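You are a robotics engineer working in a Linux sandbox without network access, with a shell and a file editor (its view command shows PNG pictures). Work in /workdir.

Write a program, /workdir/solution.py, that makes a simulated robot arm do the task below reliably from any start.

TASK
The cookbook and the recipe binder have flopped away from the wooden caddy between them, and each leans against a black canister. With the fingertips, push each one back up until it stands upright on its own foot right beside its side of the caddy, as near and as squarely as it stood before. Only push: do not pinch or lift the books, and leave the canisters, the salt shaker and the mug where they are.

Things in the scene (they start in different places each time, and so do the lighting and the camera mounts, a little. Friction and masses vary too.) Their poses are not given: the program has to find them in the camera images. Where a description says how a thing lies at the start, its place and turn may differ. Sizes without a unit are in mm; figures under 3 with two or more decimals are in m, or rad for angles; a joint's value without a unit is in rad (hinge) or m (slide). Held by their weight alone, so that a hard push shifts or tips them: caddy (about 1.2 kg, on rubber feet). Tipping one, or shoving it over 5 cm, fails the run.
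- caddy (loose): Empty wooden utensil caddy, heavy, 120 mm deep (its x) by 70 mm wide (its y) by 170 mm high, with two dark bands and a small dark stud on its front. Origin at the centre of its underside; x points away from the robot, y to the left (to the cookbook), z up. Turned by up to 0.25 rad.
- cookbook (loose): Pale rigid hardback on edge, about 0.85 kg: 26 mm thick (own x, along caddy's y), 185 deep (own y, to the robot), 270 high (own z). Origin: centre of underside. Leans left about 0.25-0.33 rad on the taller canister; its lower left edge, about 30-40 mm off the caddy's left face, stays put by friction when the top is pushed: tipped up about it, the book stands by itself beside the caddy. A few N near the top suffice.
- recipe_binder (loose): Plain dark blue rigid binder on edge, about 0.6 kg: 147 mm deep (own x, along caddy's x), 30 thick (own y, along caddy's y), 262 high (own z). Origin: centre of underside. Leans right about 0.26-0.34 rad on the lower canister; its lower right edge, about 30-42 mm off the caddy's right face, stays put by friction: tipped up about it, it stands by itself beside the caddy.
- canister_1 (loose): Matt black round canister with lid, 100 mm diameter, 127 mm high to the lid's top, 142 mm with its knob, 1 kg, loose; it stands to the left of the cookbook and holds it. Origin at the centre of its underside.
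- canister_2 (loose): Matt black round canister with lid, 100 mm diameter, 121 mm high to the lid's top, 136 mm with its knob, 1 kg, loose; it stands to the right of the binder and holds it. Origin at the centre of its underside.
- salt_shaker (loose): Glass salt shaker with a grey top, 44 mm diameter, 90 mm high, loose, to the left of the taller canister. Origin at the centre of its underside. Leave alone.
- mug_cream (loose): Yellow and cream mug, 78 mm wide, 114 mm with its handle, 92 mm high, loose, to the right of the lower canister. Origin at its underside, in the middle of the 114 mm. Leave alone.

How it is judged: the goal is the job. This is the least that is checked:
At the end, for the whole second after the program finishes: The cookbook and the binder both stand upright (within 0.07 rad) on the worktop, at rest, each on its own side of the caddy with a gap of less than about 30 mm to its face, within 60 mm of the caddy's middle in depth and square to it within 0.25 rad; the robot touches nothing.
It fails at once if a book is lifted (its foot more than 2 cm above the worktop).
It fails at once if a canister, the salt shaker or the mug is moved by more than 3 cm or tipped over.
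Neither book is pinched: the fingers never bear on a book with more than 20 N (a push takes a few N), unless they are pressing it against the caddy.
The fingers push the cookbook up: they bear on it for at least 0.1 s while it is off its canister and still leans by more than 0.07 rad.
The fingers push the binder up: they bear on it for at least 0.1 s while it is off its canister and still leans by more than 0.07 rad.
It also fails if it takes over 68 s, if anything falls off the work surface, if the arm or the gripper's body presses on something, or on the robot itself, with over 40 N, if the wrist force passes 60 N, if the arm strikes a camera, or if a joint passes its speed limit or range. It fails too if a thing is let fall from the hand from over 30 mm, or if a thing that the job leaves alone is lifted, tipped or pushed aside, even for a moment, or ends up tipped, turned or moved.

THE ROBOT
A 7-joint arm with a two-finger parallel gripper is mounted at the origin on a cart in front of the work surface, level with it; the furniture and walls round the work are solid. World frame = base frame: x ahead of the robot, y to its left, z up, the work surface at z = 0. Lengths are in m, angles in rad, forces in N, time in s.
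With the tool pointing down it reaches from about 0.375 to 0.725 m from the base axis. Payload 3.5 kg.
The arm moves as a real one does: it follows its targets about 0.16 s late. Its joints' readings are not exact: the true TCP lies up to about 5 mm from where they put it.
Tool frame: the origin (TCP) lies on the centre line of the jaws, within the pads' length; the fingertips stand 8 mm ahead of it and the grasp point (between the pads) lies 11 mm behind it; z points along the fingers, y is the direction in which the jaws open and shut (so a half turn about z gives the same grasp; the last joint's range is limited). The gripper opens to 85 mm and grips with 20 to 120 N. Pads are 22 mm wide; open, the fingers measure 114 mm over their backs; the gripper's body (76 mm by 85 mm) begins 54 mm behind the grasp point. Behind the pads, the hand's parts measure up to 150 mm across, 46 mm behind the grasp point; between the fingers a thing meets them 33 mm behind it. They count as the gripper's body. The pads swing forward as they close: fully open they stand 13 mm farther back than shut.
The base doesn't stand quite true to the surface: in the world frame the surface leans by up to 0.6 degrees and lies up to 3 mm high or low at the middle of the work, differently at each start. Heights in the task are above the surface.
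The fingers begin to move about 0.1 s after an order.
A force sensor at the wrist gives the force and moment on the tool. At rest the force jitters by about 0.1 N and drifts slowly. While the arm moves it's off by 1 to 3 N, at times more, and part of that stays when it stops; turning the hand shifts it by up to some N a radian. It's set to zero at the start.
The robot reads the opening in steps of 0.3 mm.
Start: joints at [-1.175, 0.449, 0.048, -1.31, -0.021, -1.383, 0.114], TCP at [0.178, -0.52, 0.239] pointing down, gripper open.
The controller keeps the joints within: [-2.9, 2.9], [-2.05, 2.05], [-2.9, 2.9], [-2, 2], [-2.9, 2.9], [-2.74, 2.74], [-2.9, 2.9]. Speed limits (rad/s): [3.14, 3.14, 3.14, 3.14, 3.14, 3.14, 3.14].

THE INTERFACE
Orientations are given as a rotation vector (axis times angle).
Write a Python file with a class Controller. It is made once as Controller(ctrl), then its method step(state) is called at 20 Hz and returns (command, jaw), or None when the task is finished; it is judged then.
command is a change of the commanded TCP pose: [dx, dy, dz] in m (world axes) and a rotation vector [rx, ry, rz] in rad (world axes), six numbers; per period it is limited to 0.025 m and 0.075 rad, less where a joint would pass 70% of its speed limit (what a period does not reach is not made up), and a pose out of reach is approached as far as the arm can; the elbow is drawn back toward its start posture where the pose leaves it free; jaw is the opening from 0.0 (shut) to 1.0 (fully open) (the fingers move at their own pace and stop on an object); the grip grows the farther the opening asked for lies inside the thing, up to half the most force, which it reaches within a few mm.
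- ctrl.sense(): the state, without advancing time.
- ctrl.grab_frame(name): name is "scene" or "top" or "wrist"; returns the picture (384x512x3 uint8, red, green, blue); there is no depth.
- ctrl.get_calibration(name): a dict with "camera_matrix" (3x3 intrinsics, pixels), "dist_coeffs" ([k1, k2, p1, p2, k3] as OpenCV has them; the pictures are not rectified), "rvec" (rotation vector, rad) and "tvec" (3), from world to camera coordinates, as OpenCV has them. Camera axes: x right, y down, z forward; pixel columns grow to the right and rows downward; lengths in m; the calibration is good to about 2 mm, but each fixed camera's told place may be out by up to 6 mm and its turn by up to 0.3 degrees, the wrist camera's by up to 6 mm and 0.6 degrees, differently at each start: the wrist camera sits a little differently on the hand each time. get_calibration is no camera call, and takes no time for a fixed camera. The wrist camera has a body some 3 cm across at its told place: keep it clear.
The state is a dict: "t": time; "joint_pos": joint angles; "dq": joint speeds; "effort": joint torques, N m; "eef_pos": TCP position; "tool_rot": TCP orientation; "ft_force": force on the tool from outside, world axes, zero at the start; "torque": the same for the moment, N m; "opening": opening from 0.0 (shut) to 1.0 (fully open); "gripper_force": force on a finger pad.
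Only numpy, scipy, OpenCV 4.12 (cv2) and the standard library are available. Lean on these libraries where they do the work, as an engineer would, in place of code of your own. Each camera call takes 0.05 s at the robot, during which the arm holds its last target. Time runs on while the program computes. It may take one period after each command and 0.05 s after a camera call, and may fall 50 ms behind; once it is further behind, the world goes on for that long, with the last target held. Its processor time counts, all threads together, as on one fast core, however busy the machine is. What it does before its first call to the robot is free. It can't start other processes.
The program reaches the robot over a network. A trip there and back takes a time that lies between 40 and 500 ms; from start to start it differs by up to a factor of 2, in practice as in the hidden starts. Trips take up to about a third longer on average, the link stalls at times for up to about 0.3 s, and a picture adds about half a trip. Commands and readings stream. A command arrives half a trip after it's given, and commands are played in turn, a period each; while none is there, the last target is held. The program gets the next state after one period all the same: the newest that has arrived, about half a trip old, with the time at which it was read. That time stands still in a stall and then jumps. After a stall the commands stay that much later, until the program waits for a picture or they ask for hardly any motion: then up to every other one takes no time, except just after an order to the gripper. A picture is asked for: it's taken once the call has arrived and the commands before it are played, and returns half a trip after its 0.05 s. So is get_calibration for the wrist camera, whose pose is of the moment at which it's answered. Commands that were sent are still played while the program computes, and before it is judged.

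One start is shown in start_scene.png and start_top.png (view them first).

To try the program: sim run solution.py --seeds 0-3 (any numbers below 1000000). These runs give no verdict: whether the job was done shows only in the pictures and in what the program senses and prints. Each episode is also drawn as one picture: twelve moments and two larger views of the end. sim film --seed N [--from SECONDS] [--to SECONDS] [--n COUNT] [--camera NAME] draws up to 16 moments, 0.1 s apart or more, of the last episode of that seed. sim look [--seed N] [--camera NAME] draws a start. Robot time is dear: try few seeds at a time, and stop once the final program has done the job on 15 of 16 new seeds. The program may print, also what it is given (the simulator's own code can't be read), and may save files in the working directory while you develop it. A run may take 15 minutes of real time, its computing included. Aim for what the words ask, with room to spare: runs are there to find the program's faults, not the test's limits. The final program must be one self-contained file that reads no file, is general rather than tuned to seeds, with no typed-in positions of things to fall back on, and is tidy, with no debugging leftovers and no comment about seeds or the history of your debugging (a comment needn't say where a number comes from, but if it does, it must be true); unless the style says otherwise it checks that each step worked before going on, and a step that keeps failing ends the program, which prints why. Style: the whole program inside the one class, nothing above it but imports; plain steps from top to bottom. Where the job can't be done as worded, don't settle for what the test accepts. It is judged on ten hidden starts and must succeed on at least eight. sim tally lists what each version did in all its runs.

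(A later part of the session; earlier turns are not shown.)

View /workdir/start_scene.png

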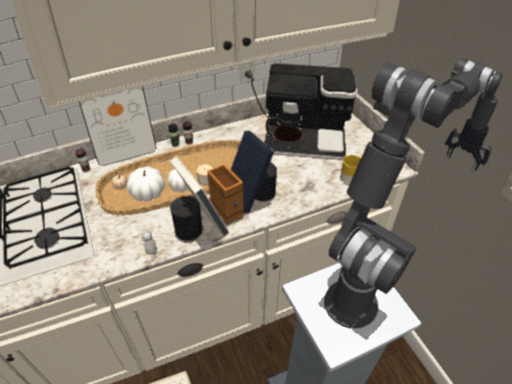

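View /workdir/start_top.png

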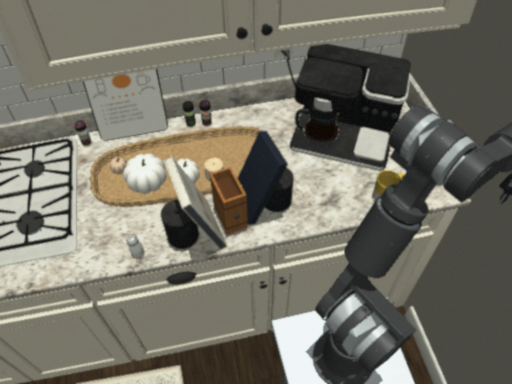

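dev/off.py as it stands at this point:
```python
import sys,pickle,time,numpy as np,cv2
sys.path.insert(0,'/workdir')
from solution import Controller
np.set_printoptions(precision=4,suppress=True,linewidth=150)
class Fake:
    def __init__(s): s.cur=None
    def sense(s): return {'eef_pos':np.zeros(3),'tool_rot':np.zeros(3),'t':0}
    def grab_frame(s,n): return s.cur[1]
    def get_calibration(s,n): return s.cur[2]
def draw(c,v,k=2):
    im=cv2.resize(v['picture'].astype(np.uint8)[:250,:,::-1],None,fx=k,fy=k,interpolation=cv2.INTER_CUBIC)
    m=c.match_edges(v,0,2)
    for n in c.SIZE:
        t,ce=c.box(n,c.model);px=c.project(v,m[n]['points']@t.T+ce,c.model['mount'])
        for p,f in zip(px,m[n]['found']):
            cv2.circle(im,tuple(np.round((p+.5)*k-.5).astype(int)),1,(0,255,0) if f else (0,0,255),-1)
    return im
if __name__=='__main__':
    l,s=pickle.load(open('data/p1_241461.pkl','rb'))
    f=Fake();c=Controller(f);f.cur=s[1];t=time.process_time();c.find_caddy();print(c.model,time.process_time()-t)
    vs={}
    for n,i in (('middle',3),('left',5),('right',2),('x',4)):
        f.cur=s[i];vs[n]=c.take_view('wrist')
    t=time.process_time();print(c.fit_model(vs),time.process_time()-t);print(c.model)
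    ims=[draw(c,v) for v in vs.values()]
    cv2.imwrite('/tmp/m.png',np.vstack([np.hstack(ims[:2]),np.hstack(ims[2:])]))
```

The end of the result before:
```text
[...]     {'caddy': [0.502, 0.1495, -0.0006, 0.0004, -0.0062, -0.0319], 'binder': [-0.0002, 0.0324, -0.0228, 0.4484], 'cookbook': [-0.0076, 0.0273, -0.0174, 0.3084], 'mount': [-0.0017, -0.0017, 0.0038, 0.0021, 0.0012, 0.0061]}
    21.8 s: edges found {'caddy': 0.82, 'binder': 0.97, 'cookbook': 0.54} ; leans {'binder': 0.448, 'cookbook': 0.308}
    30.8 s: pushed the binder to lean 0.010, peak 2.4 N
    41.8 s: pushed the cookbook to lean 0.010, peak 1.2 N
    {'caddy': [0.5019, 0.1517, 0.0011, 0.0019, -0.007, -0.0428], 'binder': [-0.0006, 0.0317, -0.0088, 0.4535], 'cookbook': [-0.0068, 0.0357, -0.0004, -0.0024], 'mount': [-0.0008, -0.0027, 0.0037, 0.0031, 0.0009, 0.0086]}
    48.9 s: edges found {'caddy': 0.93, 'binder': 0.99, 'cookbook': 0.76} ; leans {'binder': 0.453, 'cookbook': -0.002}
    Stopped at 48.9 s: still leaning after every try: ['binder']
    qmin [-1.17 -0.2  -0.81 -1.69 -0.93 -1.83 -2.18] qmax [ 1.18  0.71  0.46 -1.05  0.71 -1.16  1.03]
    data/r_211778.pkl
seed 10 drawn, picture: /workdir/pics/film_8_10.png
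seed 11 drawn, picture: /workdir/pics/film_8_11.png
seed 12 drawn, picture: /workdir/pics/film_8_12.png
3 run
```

```bash
cd /workdir; cat > dev/force.py <<'E'
import sys;sys.path.insert(0,'dev')
from off import *
from scipy.spatial.transform import Rotation as R
out=[];holds=[]
for fn in sys.argv[1:]:
    l,s,ms=pickle.load(open(fn,'rb'))
    c=Controller(Fake());c.model=ms[-2]
    hs=[x for x in s if x[0]=='hold']
    T=np.array([x[0]['t'] for x in l]);P=np.array([x[0]['eef_pos'] for x in l]);F=np.array([x[0]['ft_force'] for x in l])
    row=[]
    for book,h in zip(c.SIDE,hs):
        th=h[3]['t'];k=np.where((T>th-5.5)&(T<th+2.2))[0];hand=R.from_rotvec(h[3]['tool_rot'])
        ls=np.linspace(-.1,.7,801);pts=np.array([c.push_point(book,a,hand) for a in ls])
        lean=np.array([ls[np.linalg.norm(pts-p,axis=1).argmin()] for p in P[k]])
        f=F[k]-F[k[:8]].mean(0)
        im=np.full((330,800,3),255,np.uint8)
        for a in np.arange(0,.61,.1): cv2.line(im,(int(100+a*1100),0),(int(100+a*1100),330),(200,200,200))
        for a in range(-2,3): cv2.line(im,(0,165-a*70),(800,165-a*70),(200,200,200))
        up=T[k]<=th
        for j,col in ((1,(0,0,255)),(2,(255,0,0))):
            for m,w in ((up,2),(~up,1)):
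                cv2.polylines(im,[np.c_[100+lean*1100,165-f[:,j]*70*(c.SIDE[book] if j==1 else 1)][m].astype(np.int32)],False,col,w)
        row.append(im)
        ff=c.ctrl;ff.cur=h;v=c.take_view('wrist');v['last_row']=300
        if book=='binder':
            o=cv2.resize(((v['picture'][...,::-1]/255)**.55*255).astype(np.uint8),None,fx=1.5,fy=1.5)
            m={**c.model,book:np.append(c.model[book][:3],0.01)};t,ce=c.box(book,m)
            for p in c.project(v,c.outline(book,.006)[0]@t.T+ce,m['mount']): cv2.circle(o,tuple((p*1.5).astype(int)),1,(0,255,0),-1)
            holds.append(o)
    out.append(np.hstack(row))
cv2.imwrite('/tmp/m.png',np.vstack(out));cv2.imwrite('/tmp/r.png',np.hstack(holds))
E
python3 dev/force.py data/r_233365.pkl data/r_226423.pkl data/r_211778.pkl
```

View /tmp/m.png

View /tmp/r.png

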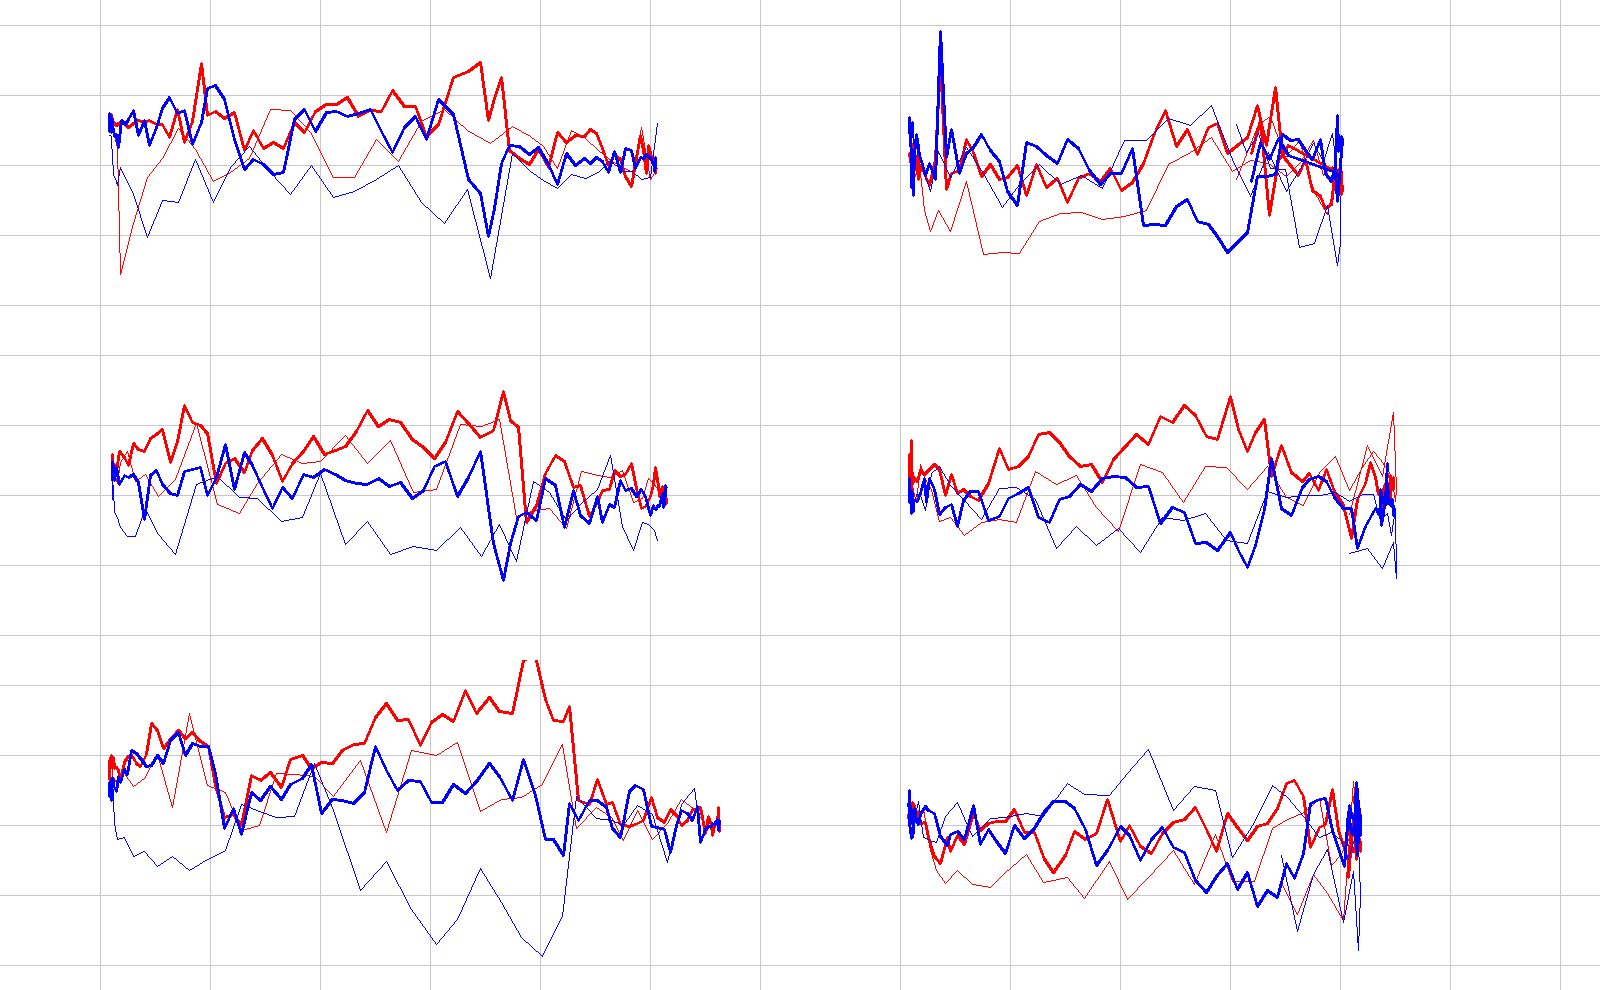

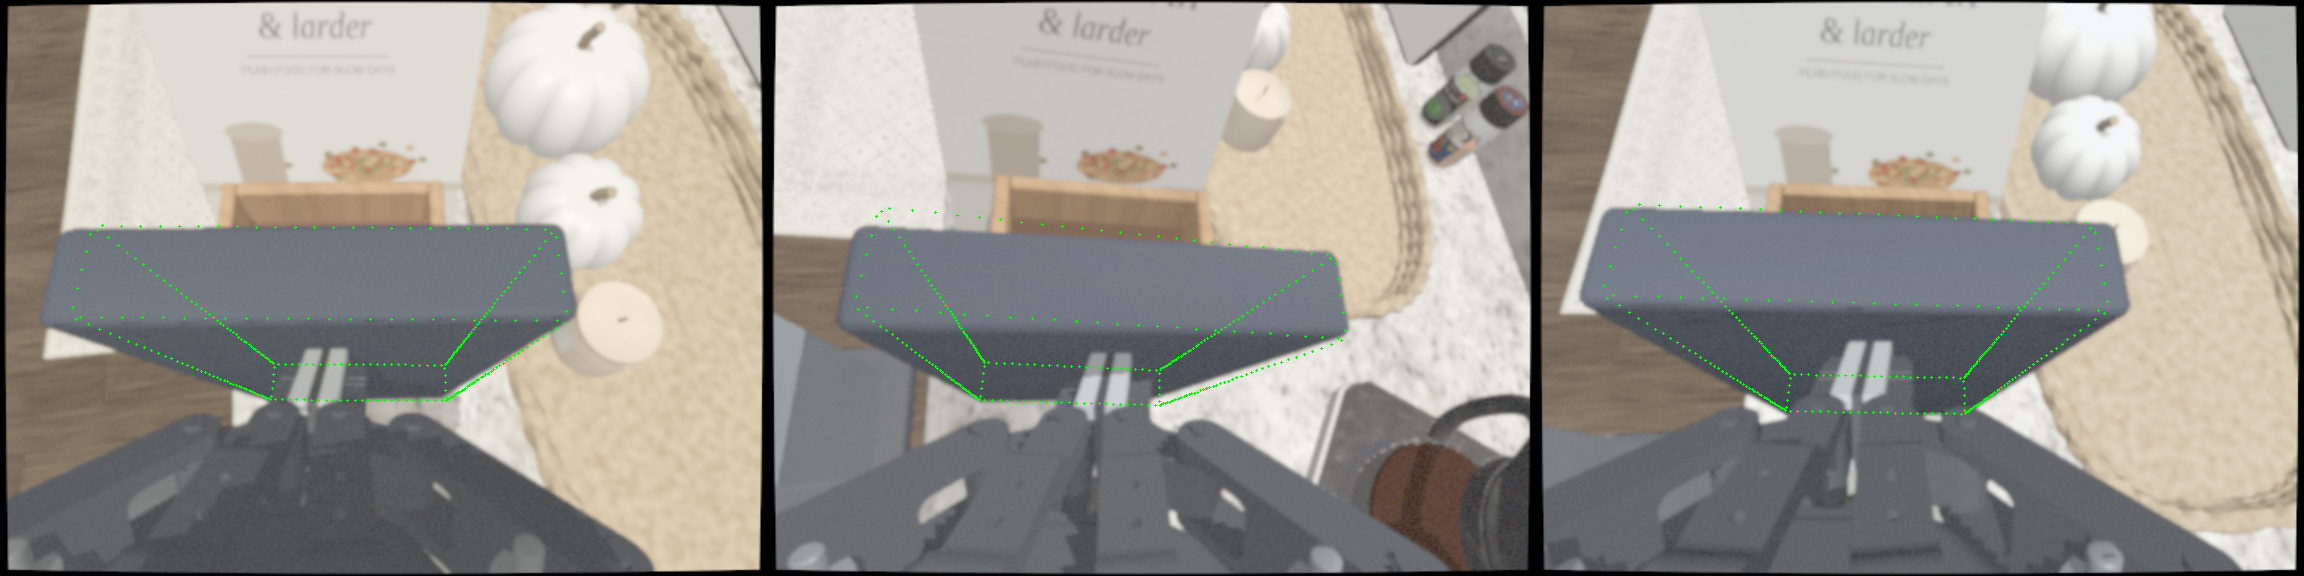

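```bash
cd /workdir; cat > dev/exp1.py <<'E'
exec(open('/workdir/dev/rec.py').read())
Rec=Controller
class Controller(Rec):
    def run(s):
        s.find_caddy()
        yield from s.swing_in()
        yield from s.survey(("middle","left","right"))
        book='binder';lean=s.model[book][3];sl=lean+.11
        hand=s.push_hand(book,sl,lean+.24);ha=s.push_hand(book,sl,lean)
        st=s.push_point(book,sl,hand);ab=np.append(st[:2],.32)
        yield from s.move(ab,ha);yield from s.move(st,hand,speed=.15);yield from s.settle()
        f0=s.state['ft_force'];cur=sl
        for tg in [.22,.18,.15,.13,.11,.09,.07,.05,.07,.09,.105,.12,.135,.15,.17,.2,sl]:
            for sh in s.ease(abs(tg-cur)/(.2 if abs(tg-cur)>.1 else .04)):
                yield s.command(s.push_point(book,cur+sh*(tg-cur),hand),hand)
            cur=tg;F=[]
            for i in range(14):
                yield np.zeros(6);F.append(s.state['ft_force'])
            s.ctrl.grab_frame('wrist');s.ctrl.get_calibration('wrist');s.ctrl.shots[-1]=('hold',)+s.ctrl.shots[-1][1:]
            print(round(s.state['t'],1),round(tg,3),(np.mean(F[-4:],0)-f0).round(2))
        yield from s.move(ab,ha)
        yield from s.survey(("middle",))
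E
sim run dev/exp1.py --seeds 0; python3 -c "
import pickle,cv2,numpy as np
l,s,m=pickle.load(open('data/r_241461.pkl','rb'))
h=[((x[1][110:300,10:450,::-1]/255)**.55*255).astype(np.uint8) for x in s if x[0]=='hold'][:16]
cv2.imwrite('/tmp/m.png',np.vstack([np.hstack(h[i:i+4]) for i in (0,4,8,12)]))"
```

View /tmp/m.png

```text
seed 0: ran (58.45 s, 1.52 s of it while the program computed)
  peaks (forces smoothed over 0.04 s; joint_speed as a share of its limit): {'wrist_N': 1.85, 'joint_speed': 0.78}
  printed:
    {'caddy': [0.5193, 0.0899, -0.002, 0.0029, -0.0022, 0.0258], 'binder': [-0.005, 0.0308, -0.0215, 0.4358], 'cookbook': [-0.0048, 0.0381, 0.0005, 0.2974], 'mount': [0.001, 0.0019, 0.0019, -0.0004, -0.0032, 0.0043]}
    11.5 s: edges found {'caddy': 0.85, 'binder': 0.96, 'cookbook': 0.81} ; leans {'binder': 0.436, 'cookbook': 0.297}
    18.8 0.22 [-0.26 -0.61  0.56]
    21.5 0.18 [-0.4  -0.16  0.41]
    23.7 0.15 [-0.27 -0.17  0.45]
    25.6 0.13 [-0.09  0.1   0.25]
    27.6 0.11 [-0.2  -0.25  0.45]
    29.5 0.09 [-0.32 -0.72  0.98]
    31.4 0.07 [-0.19 -0.68  1.  ]
    33.3 0.05 [-0.27 -0.55  1.01]
    35.2 0.07 [-0.24 -0.34  0.01]
    37.1 0.09 [-0.23 -0.24 -0.33]
    38.8 0.105 [ 0.05 -0.29 -0.28]
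    40.5 0.12 [-0.06  0.13  0.27]
    42.3 0.135 [-0.06  0.19  0.15]
    44.0 0.15 [-0.26  0.16  0.1 ]
    45.9 0.17 [-0.27  0.   -0.02]
    48.1 0.2 [-0.14 -0.03 -0.07]
    51.9 0.546 [-0.17  0.25  0.28]
    {'caddy': [0.5194, 0.0884, -0.0019, 0.0035, -0.002, 0.0458], 'binder': [-0.0067, 0.0289, -0.0354, 0.4394], 'cookbook': [-0.0023, 0.0359, -0.0183, 0.3238], 'mount': [0.001, 0.002, 0.0017, -0.0005, -0.0039, 0.0042]}
    56.0 s: edges found {'caddy': 0.82, 'binder': 0.99, 'cookbook': 0.82} ; leans {'binder': 0.439, 'cookbook': 0.324}
    qmin [-1.17 -0.16 -0.55 -1.62 -0.4  -1.76 -2.31] qmax [ 0.53  0.54  0.54 -1.22  0.67 -1.27  0.92]
    data/r_241461.pkl
seed 0 drawn, picture: /workdir/pics/film_9_0.png
1 run
```

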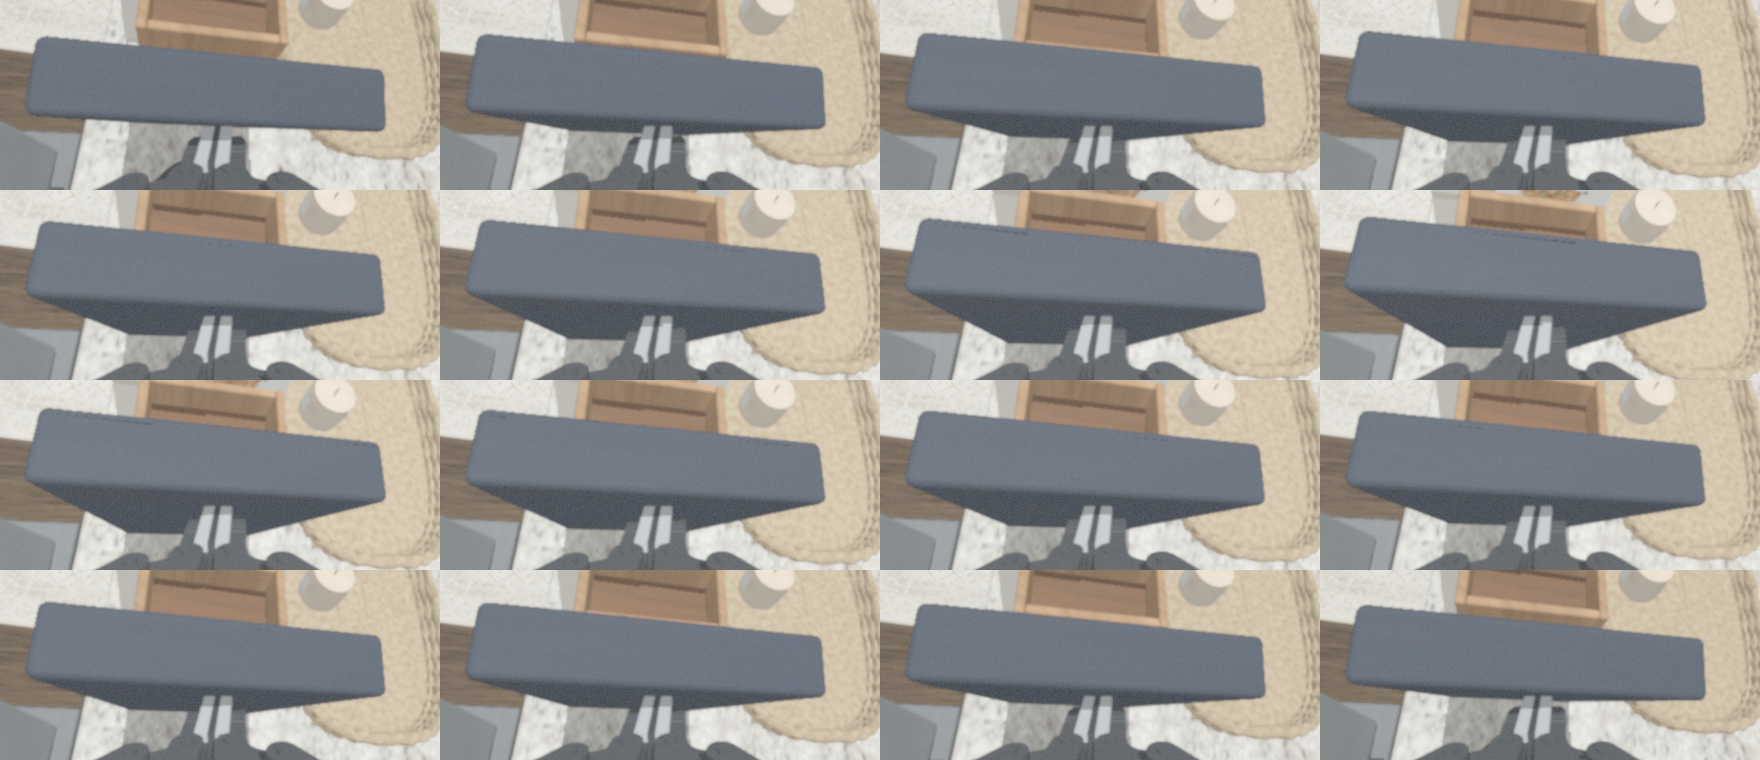

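```bash
cd /workdir; cat > dev/exp2.py <<'E'
exec(open('/workdir/dev/rec.py').read())
Rec=Controller
from scipy.spatial.transform import Rotation as R
class Controller(Rec):
    jaw=0.0
    def step(s,st):
        r=Rec.step(s,st); return None if r is None else (r[0],s.jaw)
    def peek(s):
        def aim(z):
            z=np.array(z)/np.linalg.norm(z);x=np.array([0,0,1.])-z*z[2];x/=np.linalg.norm(x);return R.from_matrix(np.c_[x,np.cross(z,x),z])
        s.jaw=1.0
        yield from s.move([.31,.31,.33],aim([.3,-.4,-.85]),speed=.35)
        for p,z in (([.32,.27,.07],[.55,-.62,-.56]),([.33,.25,.0],[.58,-.72,-.38])):
            yield from s.move(p,aim(z));yield from s.settle()
            s.ctrl.grab_frame('wrist');s.ctrl.get_calibration('wrist');s.ctrl.shots[-1]=('peek',)+s.ctrl.shots[-1][1:]
            print('peek',s.state['t'],s.state['joint_pos'].round(2))
        s.jaw=0.0
    def run(s):
        s.find_caddy()
        yield from s.swing_in()
        yield from s.move([.38,.26,.44],s.hand(.22,0,0))
        yield from s.peek()
        yield from s.move([.31,.31,.35],s.hand(.3,-.4,-.3))
        s.model={k:np.array(v) for k,v in {'caddy': [0.5009, 0.2625, -0.0013, 0.0037, -0.0014, -0.1039], 'binder': [0.0036, 0.0316, -0.0182, 0.3937], 'cookbook': [-0.0089, 0.0359, -0.0279, 0.3], 'mount': [-0.001, 0.0003, 0.0071, -0.001, -0.0025, 0.0103]}.items()}
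        yield from s.push_up('binder',-0.07)
        yield from s.move([.38,.26,.44],s.hand(.22,0,0))
        yield from s.peek()
E
sim run dev/exp2.py --seeds 10
```

```text
seed 10: ran (33.87 s, 0.13 s of it while the program computed)
  peaks (forces smoothed over 0.04 s; joint_speed as a share of its limit): {'wrist_N': 9.77, 'joint_speed': 0.83}
  printed:
    peek 8.575 [ 1.27  0.72  0.09 -1.94 -0.82 -1.33  2.77]
    peek 10.0667 [ 1.42  1.05 -0.1  -1.81 -0.78 -1.3   2.86]
    22.2 s: pushed the binder to lean -0.053, peak 8.5 N
    peek 30.6 [ 1.34  0.74 -0.   -1.93 -0.78 -1.29  2.74]
    peek 32.1 [ 1.44  1.06 -0.13 -1.81 -0.76 -1.29  2.85]
    qmin [-1.18 -0.17 -0.49 -1.94 -0.82 -1.71 -1.86] qmax [ 1.44  1.06  0.55 -1.28  0.72 -1.11  2.87]
    data/r_233365.pkl
seed 10 drawn, picture: /workdir/pics/film_10_10.png
1 run
```

```bash
cd /workdir; for t in 8.4 9.9 30.5 32.0; do sim film --seed 10 --from $t --to $t --n 1 --camera wrist; done > /tmp/o; cat /tmp/o; python3 -c "
import cv2,numpy as np
h=[cv2.imread(l.split()[1])[:,:600] for l in open('/tmp/o')]
m=np.vstack([np.hstack(h[:2]),np.hstack(h[2:])])
cv2.imwrite('/tmp/m.png',cv2.resize(((m/255)**.6*255).astype(np.uint8),None,fx=1.5,fy=1.5,interpolation=cv2.INTER_CUBIC))"
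```

View /tmp/m.png

```text
picture: /workdir/pics/part_6_10.png
picture: /workdir/pics/part_7_10.png
picture: /workdir/pics/part_8_10.png
picture: /workdir/pics/part_9_10.png
```

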